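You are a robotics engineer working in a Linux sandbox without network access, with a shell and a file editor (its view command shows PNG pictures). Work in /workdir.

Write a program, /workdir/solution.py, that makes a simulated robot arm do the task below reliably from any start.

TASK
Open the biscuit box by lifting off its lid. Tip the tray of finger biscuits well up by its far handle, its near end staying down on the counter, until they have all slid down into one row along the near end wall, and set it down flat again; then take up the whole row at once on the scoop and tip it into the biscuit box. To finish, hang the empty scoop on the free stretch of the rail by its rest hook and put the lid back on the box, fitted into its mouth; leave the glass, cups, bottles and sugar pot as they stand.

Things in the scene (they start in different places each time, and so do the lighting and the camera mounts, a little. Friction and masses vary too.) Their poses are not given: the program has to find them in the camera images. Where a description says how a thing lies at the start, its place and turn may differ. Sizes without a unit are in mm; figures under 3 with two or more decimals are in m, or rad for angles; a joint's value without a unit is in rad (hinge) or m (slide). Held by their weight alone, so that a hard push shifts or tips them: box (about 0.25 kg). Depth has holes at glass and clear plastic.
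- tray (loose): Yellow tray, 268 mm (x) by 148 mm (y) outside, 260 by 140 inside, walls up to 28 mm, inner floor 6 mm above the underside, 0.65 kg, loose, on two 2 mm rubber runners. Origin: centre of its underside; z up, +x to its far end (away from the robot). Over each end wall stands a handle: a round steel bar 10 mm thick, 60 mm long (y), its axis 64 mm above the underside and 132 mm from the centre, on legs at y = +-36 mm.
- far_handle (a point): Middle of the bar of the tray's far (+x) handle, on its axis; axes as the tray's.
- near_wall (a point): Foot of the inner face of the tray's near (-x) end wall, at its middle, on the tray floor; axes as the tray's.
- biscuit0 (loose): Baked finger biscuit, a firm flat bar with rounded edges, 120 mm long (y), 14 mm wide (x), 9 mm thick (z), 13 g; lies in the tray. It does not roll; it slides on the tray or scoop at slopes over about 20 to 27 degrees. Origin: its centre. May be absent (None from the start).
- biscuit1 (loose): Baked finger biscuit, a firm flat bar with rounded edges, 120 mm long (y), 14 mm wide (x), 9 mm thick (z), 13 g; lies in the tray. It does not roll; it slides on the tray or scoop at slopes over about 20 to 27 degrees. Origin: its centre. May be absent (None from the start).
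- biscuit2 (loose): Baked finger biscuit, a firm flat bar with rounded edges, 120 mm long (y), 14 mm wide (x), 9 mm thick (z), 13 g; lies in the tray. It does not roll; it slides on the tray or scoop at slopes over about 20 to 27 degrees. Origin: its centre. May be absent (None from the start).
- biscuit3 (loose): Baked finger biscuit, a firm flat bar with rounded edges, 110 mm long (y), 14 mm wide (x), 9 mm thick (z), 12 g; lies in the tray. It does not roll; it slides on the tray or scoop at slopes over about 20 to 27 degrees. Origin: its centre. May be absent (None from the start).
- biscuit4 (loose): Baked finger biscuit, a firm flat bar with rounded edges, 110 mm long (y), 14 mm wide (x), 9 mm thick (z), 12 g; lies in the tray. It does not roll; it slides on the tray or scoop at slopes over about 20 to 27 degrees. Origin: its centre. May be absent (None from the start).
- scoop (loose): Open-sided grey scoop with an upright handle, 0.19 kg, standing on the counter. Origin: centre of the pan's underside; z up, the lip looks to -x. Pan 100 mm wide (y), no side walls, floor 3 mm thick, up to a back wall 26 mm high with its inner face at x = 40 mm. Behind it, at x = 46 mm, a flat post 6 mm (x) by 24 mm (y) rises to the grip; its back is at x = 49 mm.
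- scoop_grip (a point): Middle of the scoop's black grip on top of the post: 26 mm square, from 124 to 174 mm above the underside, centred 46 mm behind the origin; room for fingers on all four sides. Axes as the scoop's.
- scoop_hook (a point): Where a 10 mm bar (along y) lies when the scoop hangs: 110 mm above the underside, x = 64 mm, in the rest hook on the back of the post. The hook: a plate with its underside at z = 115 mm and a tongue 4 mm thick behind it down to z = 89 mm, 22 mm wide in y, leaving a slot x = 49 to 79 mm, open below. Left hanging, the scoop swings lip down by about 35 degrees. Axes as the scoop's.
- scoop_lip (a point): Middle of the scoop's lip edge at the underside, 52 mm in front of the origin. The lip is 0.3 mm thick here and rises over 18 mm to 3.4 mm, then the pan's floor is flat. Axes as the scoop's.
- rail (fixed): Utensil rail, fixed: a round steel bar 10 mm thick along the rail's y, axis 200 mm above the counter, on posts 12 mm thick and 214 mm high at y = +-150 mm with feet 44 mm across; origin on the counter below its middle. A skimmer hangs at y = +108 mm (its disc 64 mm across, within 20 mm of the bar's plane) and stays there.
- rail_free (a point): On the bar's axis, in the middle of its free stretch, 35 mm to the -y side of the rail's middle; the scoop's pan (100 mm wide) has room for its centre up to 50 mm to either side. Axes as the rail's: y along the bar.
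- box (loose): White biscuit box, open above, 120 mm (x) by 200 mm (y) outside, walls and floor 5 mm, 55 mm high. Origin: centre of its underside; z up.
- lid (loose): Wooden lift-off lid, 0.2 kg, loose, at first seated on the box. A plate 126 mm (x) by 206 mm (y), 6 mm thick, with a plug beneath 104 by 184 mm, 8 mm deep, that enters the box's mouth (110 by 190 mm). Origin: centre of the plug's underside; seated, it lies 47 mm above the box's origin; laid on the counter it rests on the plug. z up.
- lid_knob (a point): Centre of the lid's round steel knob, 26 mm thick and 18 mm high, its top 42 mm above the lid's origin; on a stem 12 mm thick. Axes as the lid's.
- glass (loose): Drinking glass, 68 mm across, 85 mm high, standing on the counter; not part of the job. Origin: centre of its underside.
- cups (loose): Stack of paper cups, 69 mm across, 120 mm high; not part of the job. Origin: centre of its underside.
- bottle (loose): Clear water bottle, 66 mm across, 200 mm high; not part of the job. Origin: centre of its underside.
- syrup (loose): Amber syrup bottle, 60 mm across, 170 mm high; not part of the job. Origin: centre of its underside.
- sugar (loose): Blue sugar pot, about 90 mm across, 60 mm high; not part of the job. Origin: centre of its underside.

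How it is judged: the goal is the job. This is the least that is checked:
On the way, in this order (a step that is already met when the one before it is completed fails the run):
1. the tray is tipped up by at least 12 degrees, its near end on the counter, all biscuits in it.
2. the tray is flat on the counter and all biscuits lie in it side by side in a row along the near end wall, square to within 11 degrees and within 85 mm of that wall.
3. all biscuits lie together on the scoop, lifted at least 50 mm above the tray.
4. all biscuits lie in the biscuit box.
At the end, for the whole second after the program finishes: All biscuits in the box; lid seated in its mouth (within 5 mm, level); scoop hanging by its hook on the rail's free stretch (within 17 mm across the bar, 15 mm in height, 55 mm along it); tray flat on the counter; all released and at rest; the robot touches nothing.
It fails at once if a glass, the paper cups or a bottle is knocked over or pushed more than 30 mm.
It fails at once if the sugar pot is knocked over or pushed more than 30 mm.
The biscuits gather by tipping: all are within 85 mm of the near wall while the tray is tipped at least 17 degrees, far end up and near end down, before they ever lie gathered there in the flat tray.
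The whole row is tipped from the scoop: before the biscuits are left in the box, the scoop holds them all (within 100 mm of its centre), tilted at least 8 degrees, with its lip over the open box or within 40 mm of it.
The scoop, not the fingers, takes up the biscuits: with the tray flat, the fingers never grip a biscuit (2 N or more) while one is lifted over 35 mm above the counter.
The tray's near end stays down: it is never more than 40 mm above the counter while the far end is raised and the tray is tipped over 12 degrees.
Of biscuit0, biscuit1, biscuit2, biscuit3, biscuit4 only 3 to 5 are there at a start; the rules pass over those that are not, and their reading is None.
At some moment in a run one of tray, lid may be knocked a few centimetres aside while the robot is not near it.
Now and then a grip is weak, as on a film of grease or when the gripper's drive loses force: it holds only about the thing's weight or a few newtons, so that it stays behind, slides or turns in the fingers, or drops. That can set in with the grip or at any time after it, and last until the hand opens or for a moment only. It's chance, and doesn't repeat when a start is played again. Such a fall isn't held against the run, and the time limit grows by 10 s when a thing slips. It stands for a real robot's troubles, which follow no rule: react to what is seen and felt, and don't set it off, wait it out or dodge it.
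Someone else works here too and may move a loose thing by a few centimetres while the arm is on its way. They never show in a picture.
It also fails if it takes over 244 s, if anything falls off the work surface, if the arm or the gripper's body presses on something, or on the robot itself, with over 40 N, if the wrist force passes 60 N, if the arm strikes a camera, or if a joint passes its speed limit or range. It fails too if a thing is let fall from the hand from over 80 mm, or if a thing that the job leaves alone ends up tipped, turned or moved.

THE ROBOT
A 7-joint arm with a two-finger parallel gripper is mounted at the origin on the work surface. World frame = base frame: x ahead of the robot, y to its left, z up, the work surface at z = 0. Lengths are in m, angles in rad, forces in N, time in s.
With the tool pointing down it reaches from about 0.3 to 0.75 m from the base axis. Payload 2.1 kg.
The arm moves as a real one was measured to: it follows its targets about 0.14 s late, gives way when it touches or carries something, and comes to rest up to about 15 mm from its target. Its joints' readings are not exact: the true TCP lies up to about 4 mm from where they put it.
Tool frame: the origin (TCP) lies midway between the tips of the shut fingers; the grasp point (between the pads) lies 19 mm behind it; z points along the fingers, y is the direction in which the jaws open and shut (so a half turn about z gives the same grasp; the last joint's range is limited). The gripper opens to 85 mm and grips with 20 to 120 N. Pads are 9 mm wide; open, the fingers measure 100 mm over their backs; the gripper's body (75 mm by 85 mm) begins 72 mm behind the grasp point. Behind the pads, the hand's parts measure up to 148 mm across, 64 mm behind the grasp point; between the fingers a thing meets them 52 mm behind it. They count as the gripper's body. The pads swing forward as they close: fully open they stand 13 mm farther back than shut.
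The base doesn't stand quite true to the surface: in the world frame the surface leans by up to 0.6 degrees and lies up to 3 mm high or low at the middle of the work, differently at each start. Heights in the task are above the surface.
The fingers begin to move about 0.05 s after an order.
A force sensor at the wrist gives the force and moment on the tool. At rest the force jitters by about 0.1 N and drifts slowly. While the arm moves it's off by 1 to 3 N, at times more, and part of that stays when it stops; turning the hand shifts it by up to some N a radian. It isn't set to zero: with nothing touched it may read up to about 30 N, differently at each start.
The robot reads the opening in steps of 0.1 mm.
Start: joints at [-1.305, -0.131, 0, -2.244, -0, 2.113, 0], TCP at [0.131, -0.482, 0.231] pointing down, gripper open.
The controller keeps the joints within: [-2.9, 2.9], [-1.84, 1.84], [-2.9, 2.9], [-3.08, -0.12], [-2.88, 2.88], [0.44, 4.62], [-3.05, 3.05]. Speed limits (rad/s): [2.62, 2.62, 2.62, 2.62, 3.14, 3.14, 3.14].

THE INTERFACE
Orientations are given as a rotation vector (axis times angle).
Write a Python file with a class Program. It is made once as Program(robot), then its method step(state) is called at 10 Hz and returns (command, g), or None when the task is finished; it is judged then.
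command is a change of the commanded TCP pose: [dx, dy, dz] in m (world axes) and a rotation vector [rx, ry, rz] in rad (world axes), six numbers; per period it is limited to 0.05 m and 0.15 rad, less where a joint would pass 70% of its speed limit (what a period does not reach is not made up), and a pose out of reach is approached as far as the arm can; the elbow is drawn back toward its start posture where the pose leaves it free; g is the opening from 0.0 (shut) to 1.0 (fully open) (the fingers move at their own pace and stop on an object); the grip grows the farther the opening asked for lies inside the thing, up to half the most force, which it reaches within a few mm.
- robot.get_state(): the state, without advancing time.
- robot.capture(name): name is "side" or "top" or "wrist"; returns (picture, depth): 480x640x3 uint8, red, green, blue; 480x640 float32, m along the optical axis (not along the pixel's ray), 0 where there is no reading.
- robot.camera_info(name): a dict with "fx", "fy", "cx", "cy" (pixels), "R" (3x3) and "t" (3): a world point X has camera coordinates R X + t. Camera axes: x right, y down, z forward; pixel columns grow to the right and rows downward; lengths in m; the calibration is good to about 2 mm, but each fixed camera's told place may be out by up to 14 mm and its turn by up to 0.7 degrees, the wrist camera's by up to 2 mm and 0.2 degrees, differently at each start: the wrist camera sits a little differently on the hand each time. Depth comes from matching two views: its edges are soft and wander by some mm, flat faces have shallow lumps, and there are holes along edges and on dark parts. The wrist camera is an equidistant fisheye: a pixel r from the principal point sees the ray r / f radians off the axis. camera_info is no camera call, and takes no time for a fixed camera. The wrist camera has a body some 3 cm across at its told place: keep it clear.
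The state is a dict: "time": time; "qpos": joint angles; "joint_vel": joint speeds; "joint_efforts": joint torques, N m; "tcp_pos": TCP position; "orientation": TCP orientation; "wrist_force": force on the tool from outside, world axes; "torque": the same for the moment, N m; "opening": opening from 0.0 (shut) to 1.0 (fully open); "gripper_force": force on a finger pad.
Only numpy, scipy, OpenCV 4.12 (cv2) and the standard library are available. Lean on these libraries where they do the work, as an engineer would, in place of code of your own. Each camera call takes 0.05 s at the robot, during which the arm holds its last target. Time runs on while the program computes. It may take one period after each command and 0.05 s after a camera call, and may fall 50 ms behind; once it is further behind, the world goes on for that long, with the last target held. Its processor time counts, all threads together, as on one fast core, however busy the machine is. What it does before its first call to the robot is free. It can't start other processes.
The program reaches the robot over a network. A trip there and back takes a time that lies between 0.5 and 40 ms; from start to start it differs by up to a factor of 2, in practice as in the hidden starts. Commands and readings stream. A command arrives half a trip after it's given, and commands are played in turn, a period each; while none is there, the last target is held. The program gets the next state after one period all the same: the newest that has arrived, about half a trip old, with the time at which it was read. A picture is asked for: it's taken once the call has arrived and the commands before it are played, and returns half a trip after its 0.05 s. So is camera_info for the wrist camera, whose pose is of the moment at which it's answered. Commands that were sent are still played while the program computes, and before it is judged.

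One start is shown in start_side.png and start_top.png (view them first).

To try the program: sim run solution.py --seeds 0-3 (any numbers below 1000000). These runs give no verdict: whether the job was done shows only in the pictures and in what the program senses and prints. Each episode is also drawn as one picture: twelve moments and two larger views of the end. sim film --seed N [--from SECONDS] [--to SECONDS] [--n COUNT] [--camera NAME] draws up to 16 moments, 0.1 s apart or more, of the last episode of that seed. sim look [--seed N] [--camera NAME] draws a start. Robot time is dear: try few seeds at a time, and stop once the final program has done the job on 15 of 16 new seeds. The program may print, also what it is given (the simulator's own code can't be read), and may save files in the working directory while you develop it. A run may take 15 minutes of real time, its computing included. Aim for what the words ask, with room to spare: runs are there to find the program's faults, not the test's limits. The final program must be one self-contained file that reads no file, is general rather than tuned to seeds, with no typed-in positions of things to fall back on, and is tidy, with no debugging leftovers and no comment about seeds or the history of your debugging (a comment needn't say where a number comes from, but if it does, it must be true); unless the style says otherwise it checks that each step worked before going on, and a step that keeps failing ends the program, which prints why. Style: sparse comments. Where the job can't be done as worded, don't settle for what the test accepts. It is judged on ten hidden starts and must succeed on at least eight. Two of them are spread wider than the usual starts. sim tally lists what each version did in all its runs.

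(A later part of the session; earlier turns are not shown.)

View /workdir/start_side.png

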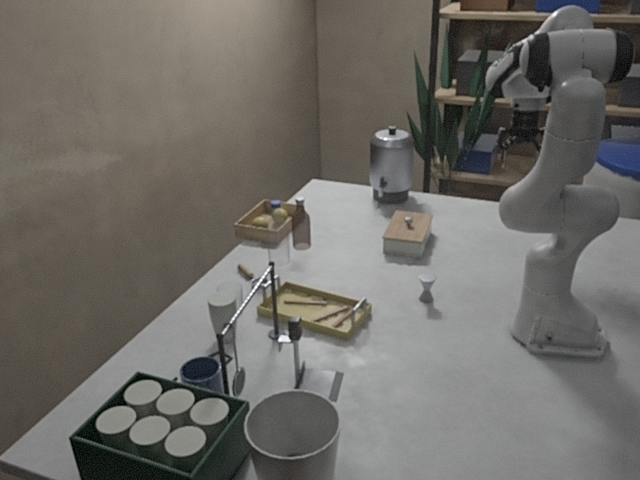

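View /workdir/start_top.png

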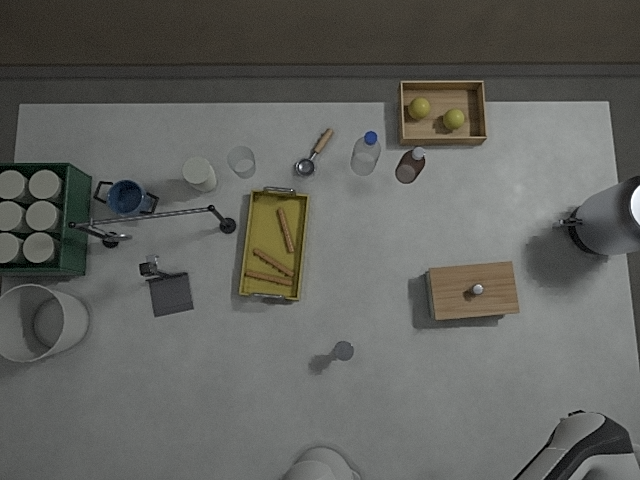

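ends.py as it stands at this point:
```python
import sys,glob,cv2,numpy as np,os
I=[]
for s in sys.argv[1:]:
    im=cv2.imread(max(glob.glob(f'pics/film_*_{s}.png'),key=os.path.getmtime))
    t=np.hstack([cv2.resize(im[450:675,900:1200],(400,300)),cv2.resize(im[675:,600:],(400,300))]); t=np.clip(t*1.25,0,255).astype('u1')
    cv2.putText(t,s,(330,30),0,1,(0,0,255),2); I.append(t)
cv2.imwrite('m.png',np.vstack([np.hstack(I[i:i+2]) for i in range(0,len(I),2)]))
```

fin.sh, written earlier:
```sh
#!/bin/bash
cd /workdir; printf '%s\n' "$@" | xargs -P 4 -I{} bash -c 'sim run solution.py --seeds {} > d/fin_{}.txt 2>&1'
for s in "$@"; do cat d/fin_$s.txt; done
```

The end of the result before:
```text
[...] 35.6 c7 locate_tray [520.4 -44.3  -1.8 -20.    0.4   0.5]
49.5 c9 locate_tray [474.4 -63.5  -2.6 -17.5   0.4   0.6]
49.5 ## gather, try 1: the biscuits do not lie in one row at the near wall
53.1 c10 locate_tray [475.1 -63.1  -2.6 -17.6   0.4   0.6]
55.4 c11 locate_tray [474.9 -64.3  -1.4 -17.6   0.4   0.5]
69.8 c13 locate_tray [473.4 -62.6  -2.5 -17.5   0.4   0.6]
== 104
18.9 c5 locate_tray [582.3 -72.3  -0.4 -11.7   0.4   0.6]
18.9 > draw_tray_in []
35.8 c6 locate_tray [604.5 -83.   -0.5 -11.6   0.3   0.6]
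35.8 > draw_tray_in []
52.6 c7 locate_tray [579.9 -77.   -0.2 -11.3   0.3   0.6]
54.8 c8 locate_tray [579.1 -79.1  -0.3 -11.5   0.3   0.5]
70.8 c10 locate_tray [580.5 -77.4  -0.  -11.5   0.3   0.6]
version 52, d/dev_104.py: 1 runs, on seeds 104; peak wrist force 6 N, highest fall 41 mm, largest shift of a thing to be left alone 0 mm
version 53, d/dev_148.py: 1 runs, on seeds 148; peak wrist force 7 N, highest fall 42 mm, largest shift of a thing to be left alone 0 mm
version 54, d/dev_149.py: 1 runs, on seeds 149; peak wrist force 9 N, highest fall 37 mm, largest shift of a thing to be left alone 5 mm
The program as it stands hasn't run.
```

```bash
cd /workdir && cat p1.py p2.py p3.py > solution.py; awk 'length>115{print FNR": "length}' solution.py; grep -nE "seed|open\(|pickle|TODO" solution.py; python3 - <<'E'
import ast,re
s=open('/workdir/solution.py').read(); t=ast.parse(s)
names=[n.name for n in ast.walk(t) if isinstance(n,(ast.FunctionDef,ast.ClassDef))]+[x.id for n in t.body if isinstance(n,ast.Assign) for x in n.targets]+[n.attr for n in ast.walk(t) if isinstance(n,ast.Attribute) and isinstance(n.ctx,ast.Store)]
print([n for n in set(names) if len(re.findall(r'\b'+n+r'\b',s))<2], len(s.split('\n')))
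E
for b in "156 157 158 159" "160 161 162 163" "164 165 166 167" "168 169 170 171"; do ./fin.sh $b | grep -v "drawn\|1 run\|printed:" | sed 's/(forces smoothed.*limit)//'; sim tally | tail -1; done
```

```text
['Program'] 1355
seed 156: ran (119.62 s, 4.07 s of it while the program computed)
  peaks : {'wrist_N': 11.09, 'joint_speed': 0.6}
    The biscuits are in the closed box and the scoop hangs on the rail.
seed 157: ran (122.73 s, 4.1 s of it while the program computed)
  peaks : {'wrist_N': 5.98, 'joint_speed': 0.56}; upsets: ['tray knocked at 14.8 s']
    The biscuits are in the closed box and the scoop hangs on the rail.
seed 158: ran (116.39 s, 3.92 s of it while the program computed)
  peaks : {'wrist_N': 9.19, 'joint_speed': 0.59}; upsets: ['tray knocked at 14.7 s']
    The biscuits are in the closed box and the scoop hangs on the rail.
seed 159: ran (122.73 s, 3.6 s of it while the program computed)
  peaks : {'wrist_N': 7.86, 'joint_speed': 0.67}; upsets: ['lid knocked at 31.3 s']
    The biscuits are in the closed box and the scoop hangs on the rail.
version 55, solution.py as it stands: 4 runs, on seeds 156-159; peak wrist force 11 N, highest fall 39 mm, largest shift of a thing to be left alone 5 mm
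seed 160: ran (119.15 s, 4.09 s of it while the program computed)
  peaks : {'wrist_N': 10.05, 'joint_speed': 0.61}
    The biscuits are in the closed box and the scoop hangs on the rail.
seed 161: ran (128.44 s, 4.09 s of it while the program computed)
  peaks : {'wrist_N': 5.77, 'joint_speed': 0.6}; upsets: ['lid knocked at 26.0 s']
    close_box, try 1: the grip has gone weak
    On the way down, the thing slipped out of the fingers.
    The biscuits are in the closed box and the scoop hangs on the rail.
seed 162: ran (195.18 s, 5.48 s of it while the program computed)
  peaks : {'wrist_N': 10.09, 'joint_speed': 0.57}
    transfer, try 1: the scoop has shifted in the fingers
    The biscuits are in the closed box and the scoop hangs on the rail.
seed 163: ran (150.37 s, 5.12 s of it while the program computed)
  peaks : {'wrist_N': 8.61, 'joint_speed': 0.51}
    transfer, try 1: the grip has gone weak
    On the way down, the thing slipped out of the fingers.
    The biscuits are in the closed box and the scoop hangs on the rail.
version 55, solution.py as it stands: 8 runs, on seeds 156-163; peak wrist force 11 N, highest fall 44 mm, largest shift of a thing to be left alone 5 mm
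seed 164: ran (134.72 s, 5.4 s of it while the program computed)
  peaks : {'wrist_N': 8.56, 'joint_speed': 0.5}; upsets: ['lid knocked at 37.6 s']
    transfer, try 1: the grip has gone weak
    On the way down, the thing slipped out of the fingers.
    The biscuits are in the closed box and the scoop hangs on the rail.
seed 165: ran (120.24 s, 3.88 s of it while the program computed)
  peaks : {'wrist_N': 5.59, 'joint_speed': 0.69}; upsets: ['lid knocked at 45.3 s']
    The biscuits are in the closed box and the scoop hangs on the rail.
seed 166: ran (134.86 s, 4.84 s of it while the program computed)
  peaks : {'wrist_N': 11.08, 'joint_speed': 0.46}; upsets: ['tray knocked at 52.0 s']
    transfer, try 1: the thing slipped out of the fingers
    The biscuits are in the closed box and the scoop hangs on the rail.
seed 167: ran (135.53 s, 4.12 s of it while the program computed)
  peaks : {'wrist_N': 18.87, 'joint_speed': 0.64}; upsets: ['lid knocked at 27.6 s']
    The biscuits are in the closed box and the scoop hangs on the rail.
version 55, solution.py as it stands: 12 runs, on seeds 156-167; peak wrist force 19 N, highest fall 44 mm, largest shift of a thing to be left alone 5 mm
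seed 168: ran (121.37 s, 4.22 s of it while the program computed)
  peaks : {'wrist_N': 5.8, 'joint_speed': 0.55}
    The biscuits are in the closed box and the scoop hangs on the rail.
seed 169: ran (164.98 s, 4.83 s of it while the program computed)
  peaks : {'wrist_N': 9.16, 'joint_speed': 0.6}; upsets: ['tray knocked at 48.1 s']
    gather, try 1: the biscuits do not lie in one row at the near wall
    The biscuits are in the closed box and the scoop hangs on the rail.
seed 170: ran (121.28 s, 4.03 s of it while the program computed)
  peaks : {'wrist_N': 7.22, 'joint_speed': 0.61}; upsets: ['tray knocked at 37.4 s']
    The biscuits are in the closed box and the scoop hangs on the rail.
seed 171: ran (116.52 s, 4.17 s of it while the program computed)
  peaks : {'wrist_N': 9.14, 'joint_speed': 0.49}
    The biscuits are in the closed box and the scoop hangs on the rail.
version 55, solution.py as it stands: 16 runs, on seeds 156-171; peak wrist force 19 N, highest fall 47 mm, largest shift of a thing to be left alone 5 mm
```

```bash
cd /workdir && python3 - <<'E'
import subprocess,cv2,numpy as np,re
I=[]
for s in range(156,172):
    T=float(re.search(r'ran \(([\d.]+)',open(f'd/fin_{s}.txt').read())[1])
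    def film(a,b):
        return cv2.imread(subprocess.run(f'sim film --seed {s} --from {a} --to {b} --n 2 --camera top',shell=True,capture_output=True,text=True).stdout.split()[-1])
    m=film(T-(36 if s==161 else 28),T-1); e=film(0,T)
    a,b=e[:,:600].astype(float).mean(2),e[:,600:].astype(float).mean(2)
    t=np.clip(np.hstack([m[90:350,40:560]*1.3,np.dstack([a,b,b])[90:350,40:560]*1.3]),0,255).astype('u1').copy()
    cv2.putText(t,str(s),(10,30),0,1,(0,0,255),2); I.append(t)
for n,k in(('m1.png',0),('m.png',8)): cv2.imwrite(n,np.vstack([np.hstack(I[i:i+2]) for i in range(k,k+8,2)]))
E
sim film --seed 162 --from 20 --to 160 --n 16 --camera wrist; sim film --seed 163 --from 55 --to 115 --n 16 --camera wrist; sim film --seed 167 --from 20 --to 50 --n 16 --camera wrist
```

View /workdir/m1.png

View /workdir/m.png

```text
picture: /workdir/pics/part_83_162.png
picture: /workdir/pics/part_84_163.png
picture: /workdir/pics/part_85_167.png
```

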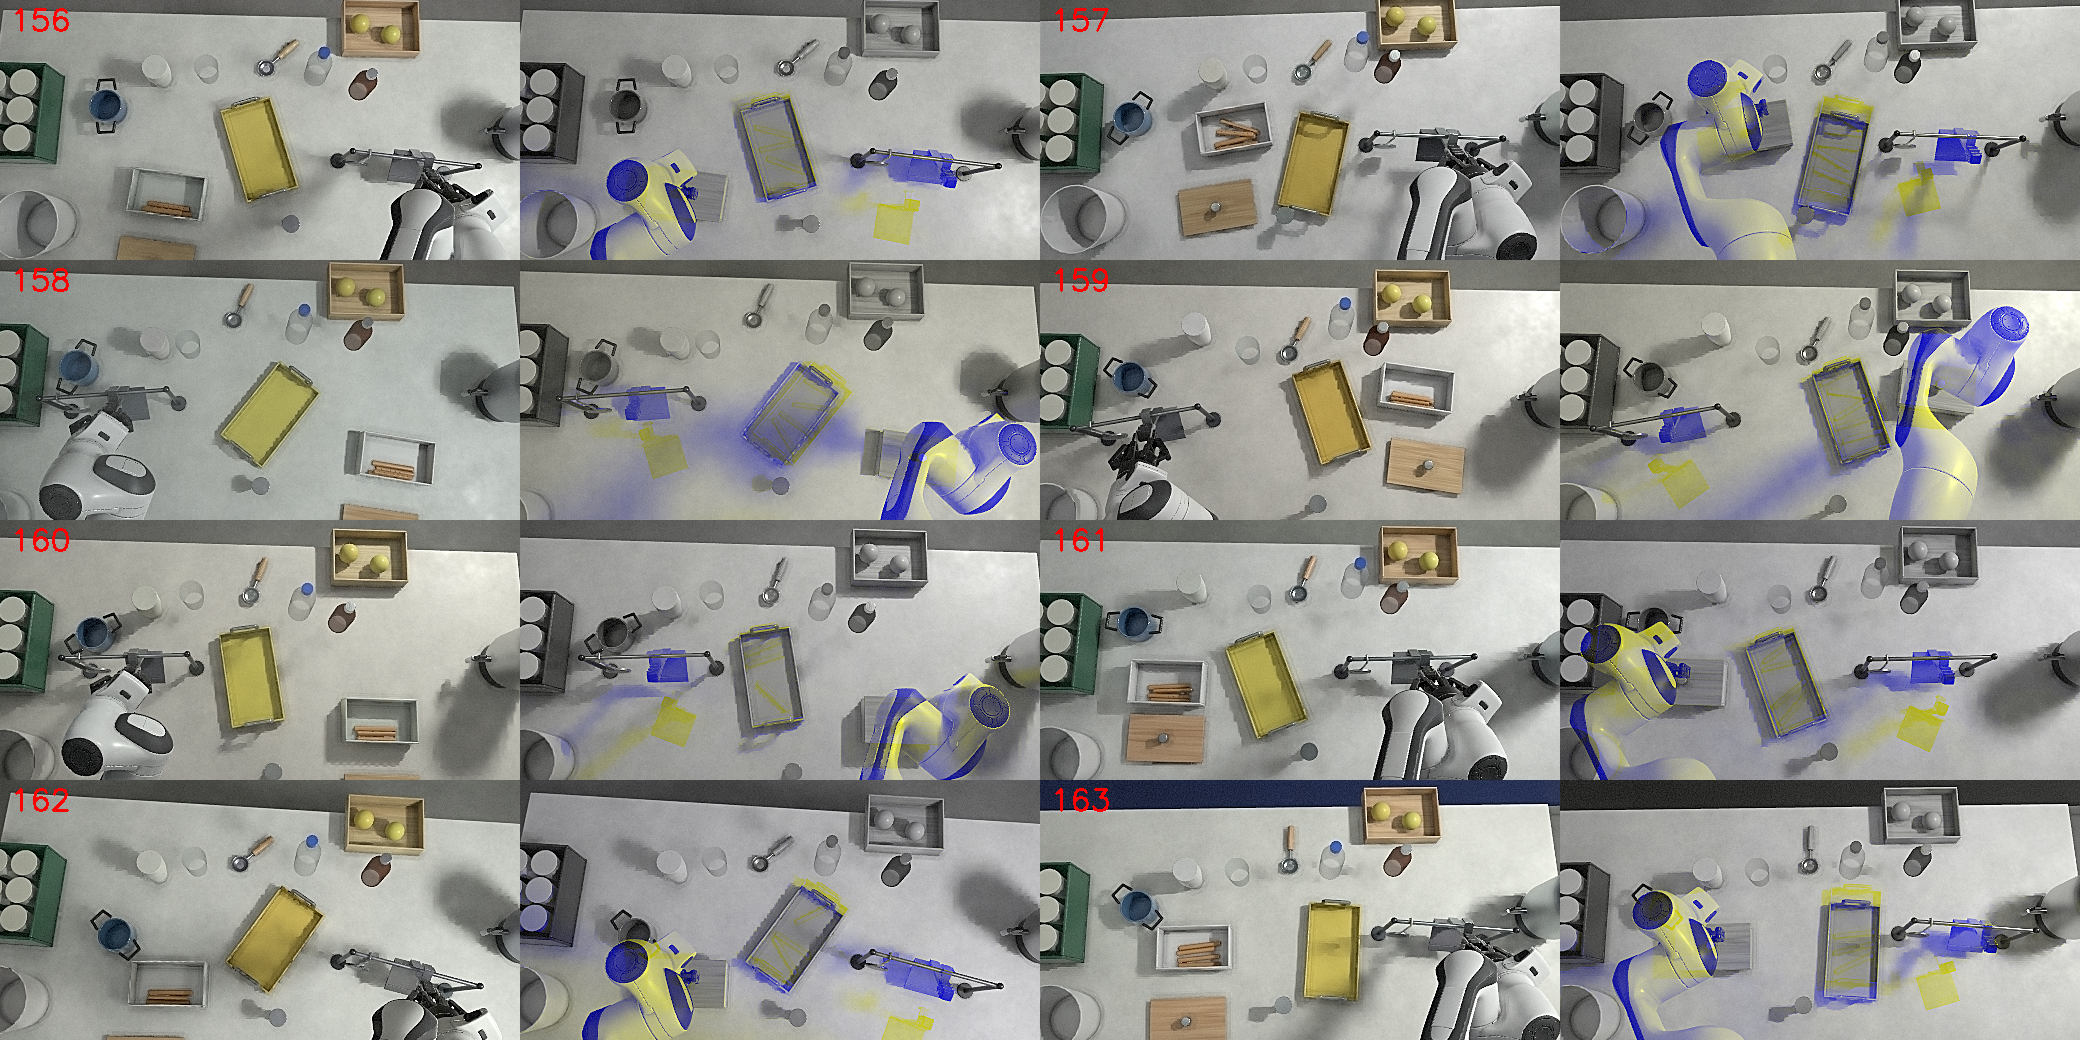

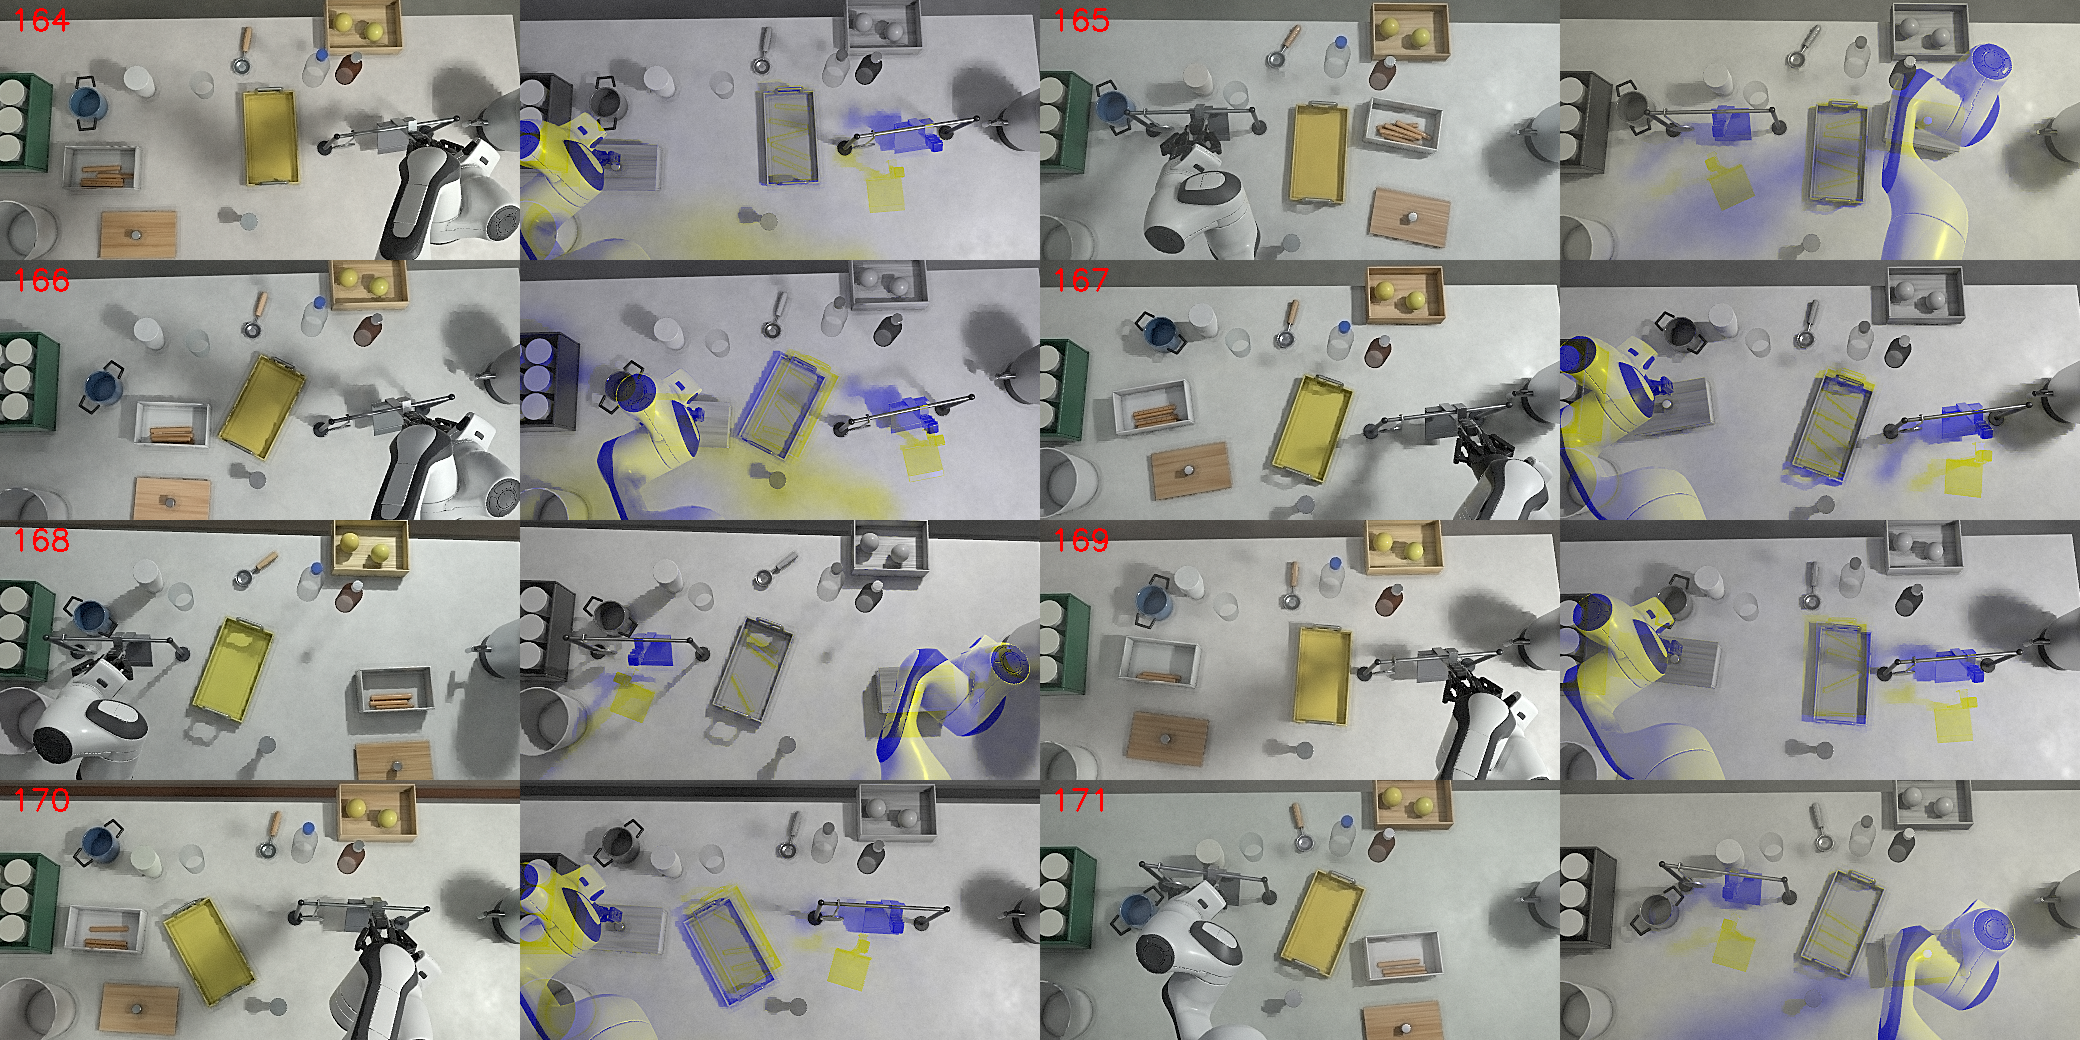

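View /workdir/pics/part_83_162.png

View /workdir/pics/part_84_163.png

View /workdir/pics/part_85_167.png

```bash
cd /workdir && python3 ends.py 156 157 158 159 160 161 162 163 164 165 166 167 168 169 170 171; python3 -c "
import cv2,numpy as np
m=cv2.imread('m.png'); t=[m[r*300:r*300+300,c*800:c*800+400] for r in range(8) for c in range(2)]
cv2.imwrite('m.png',np.vstack([np.hstack(t[i:i+4]) for i in range(0,16,4)]))"; cat p1.py p2.py p3.py | cmp - solution.py && sim tally | tail -1
```

View /workdir/m.png

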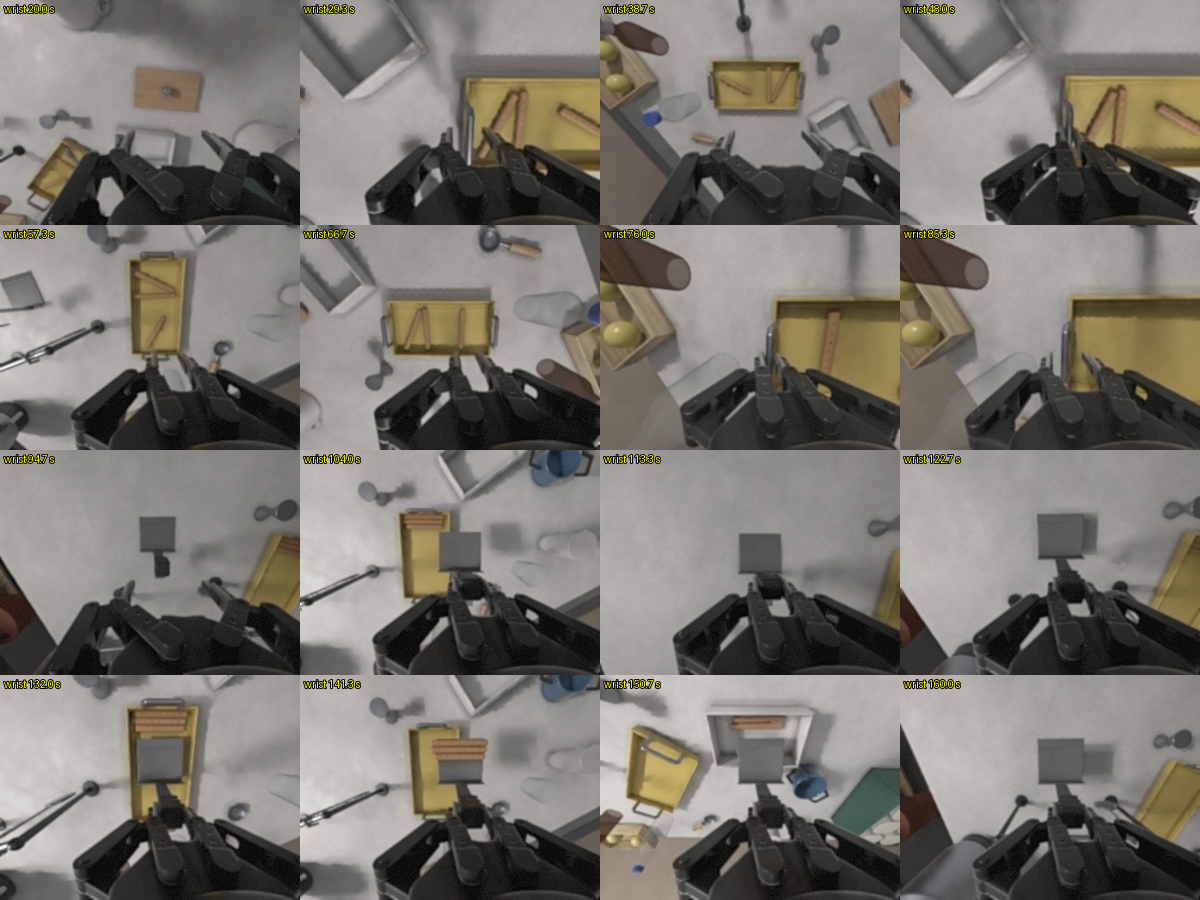

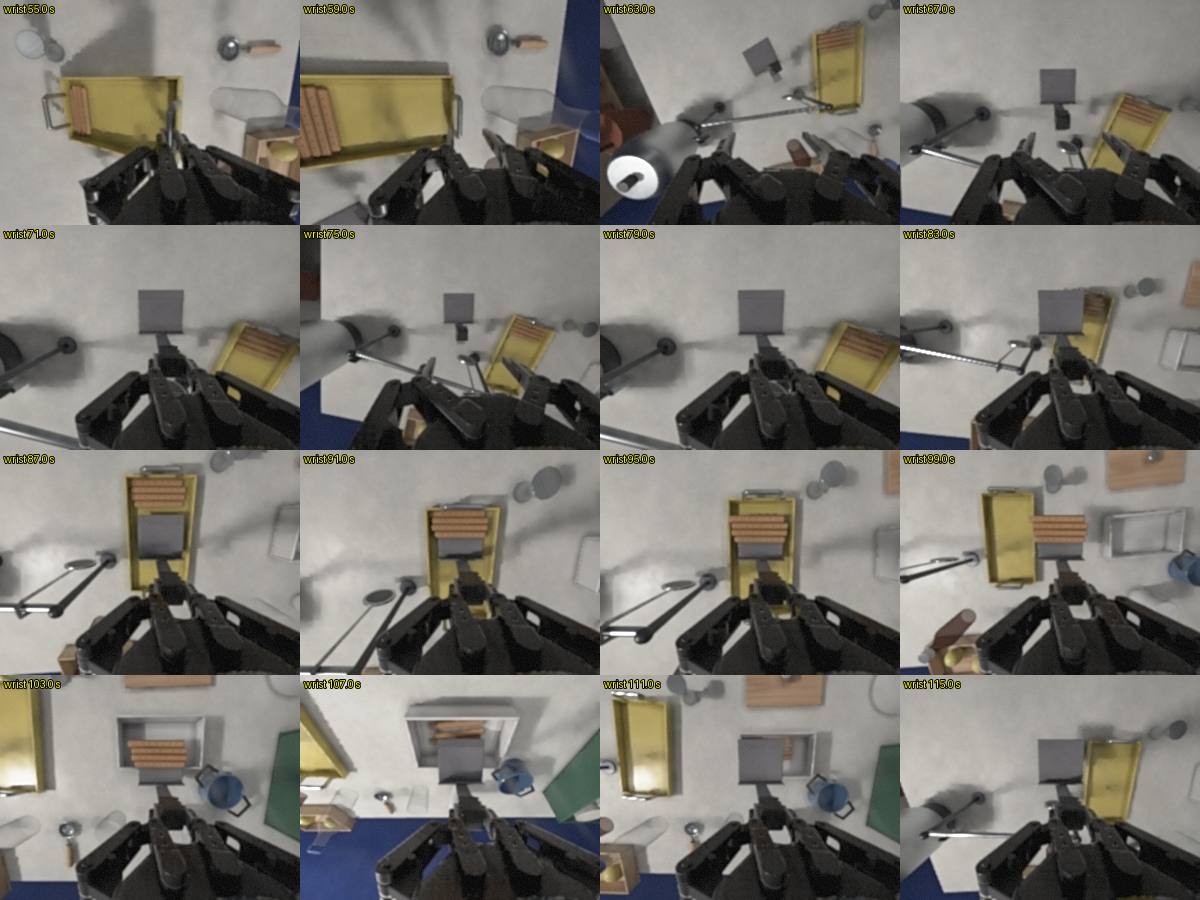

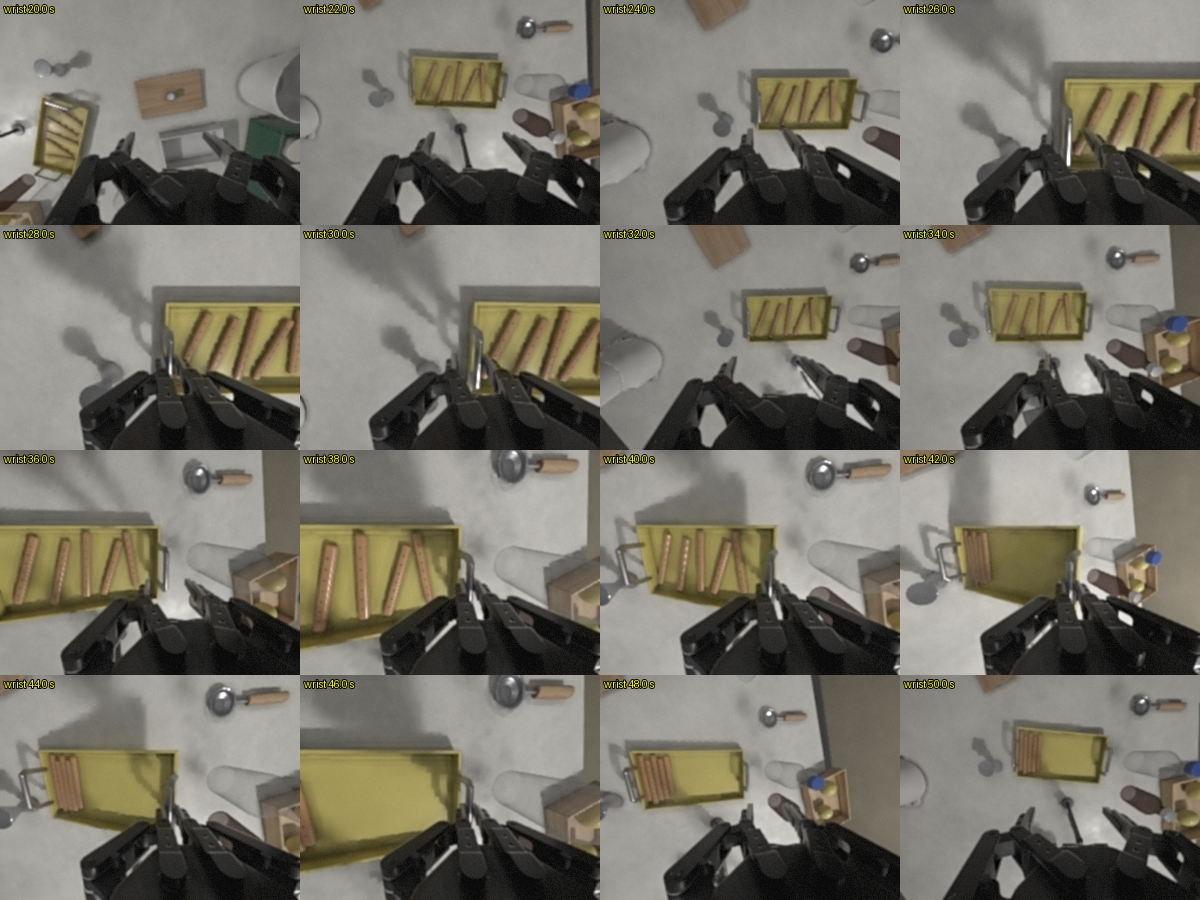

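```text
version 55, solution.py as it stands: 16 runs, on seeds 156-171; peak wrist force 19 N, highest fall 47 mm, largest shift of a thing to be left alone 5 mm
```

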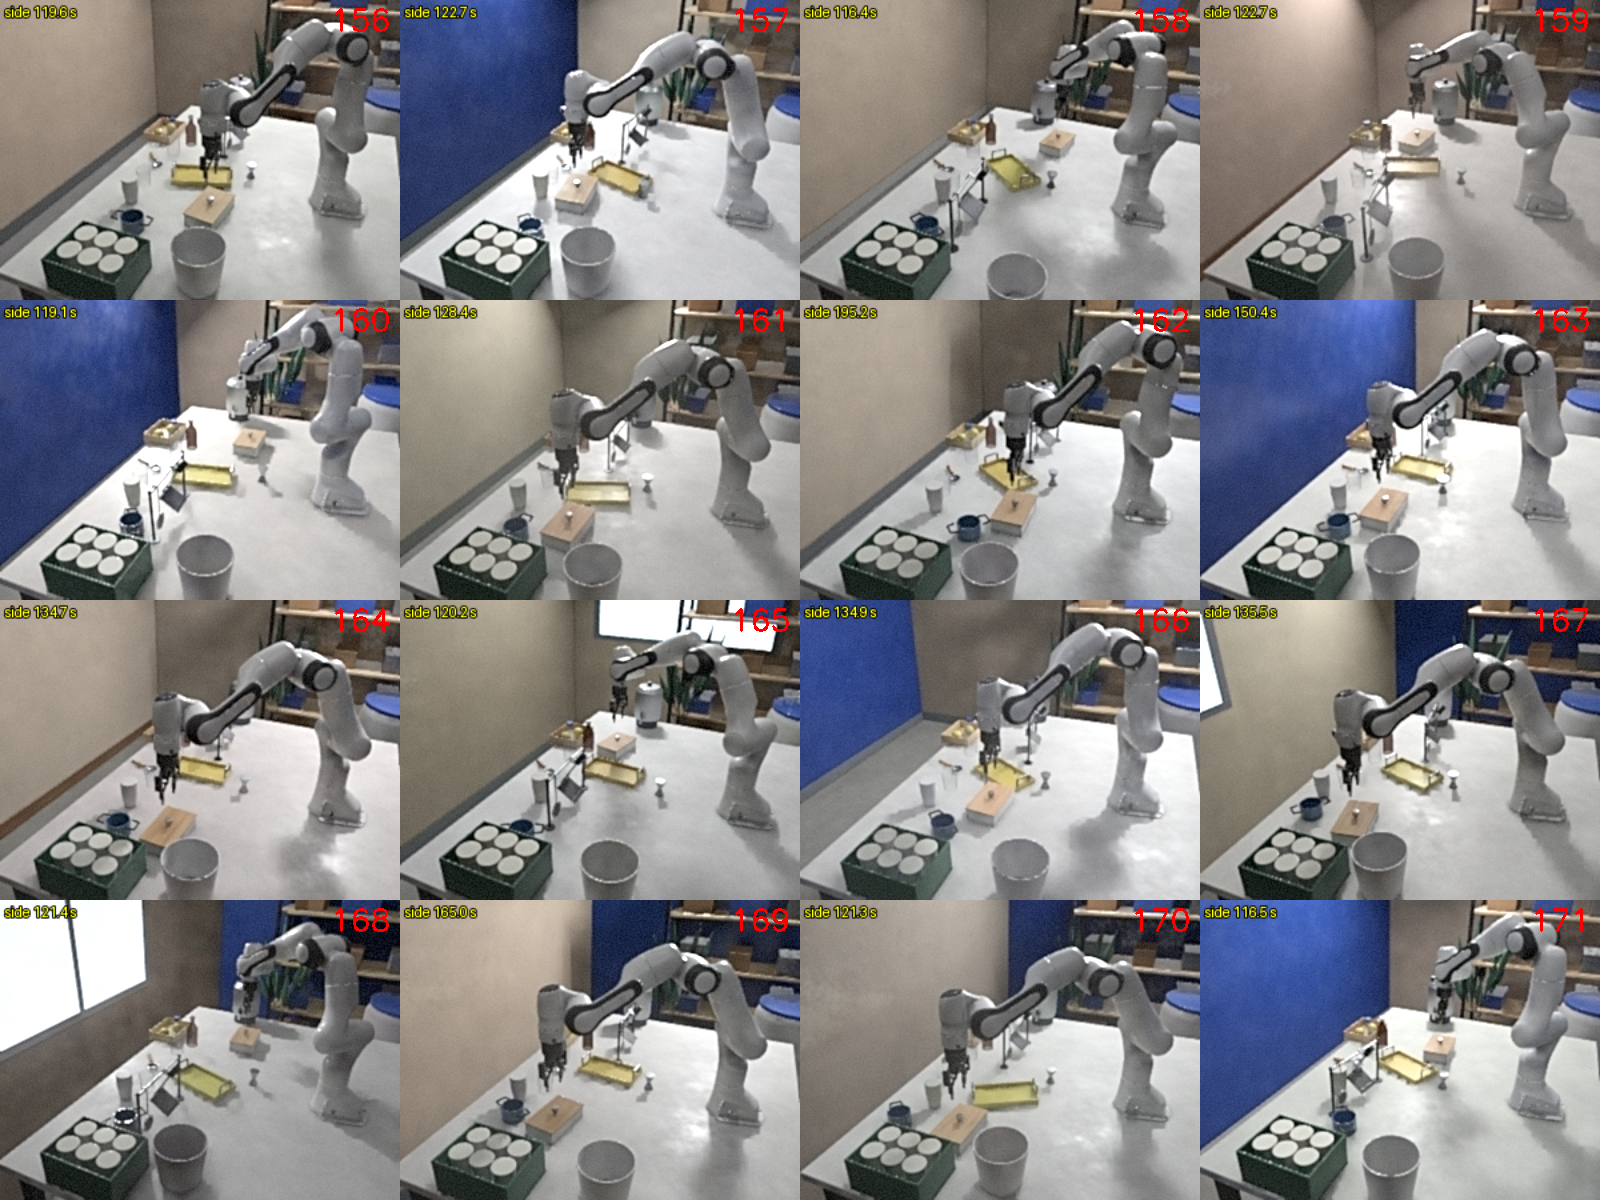

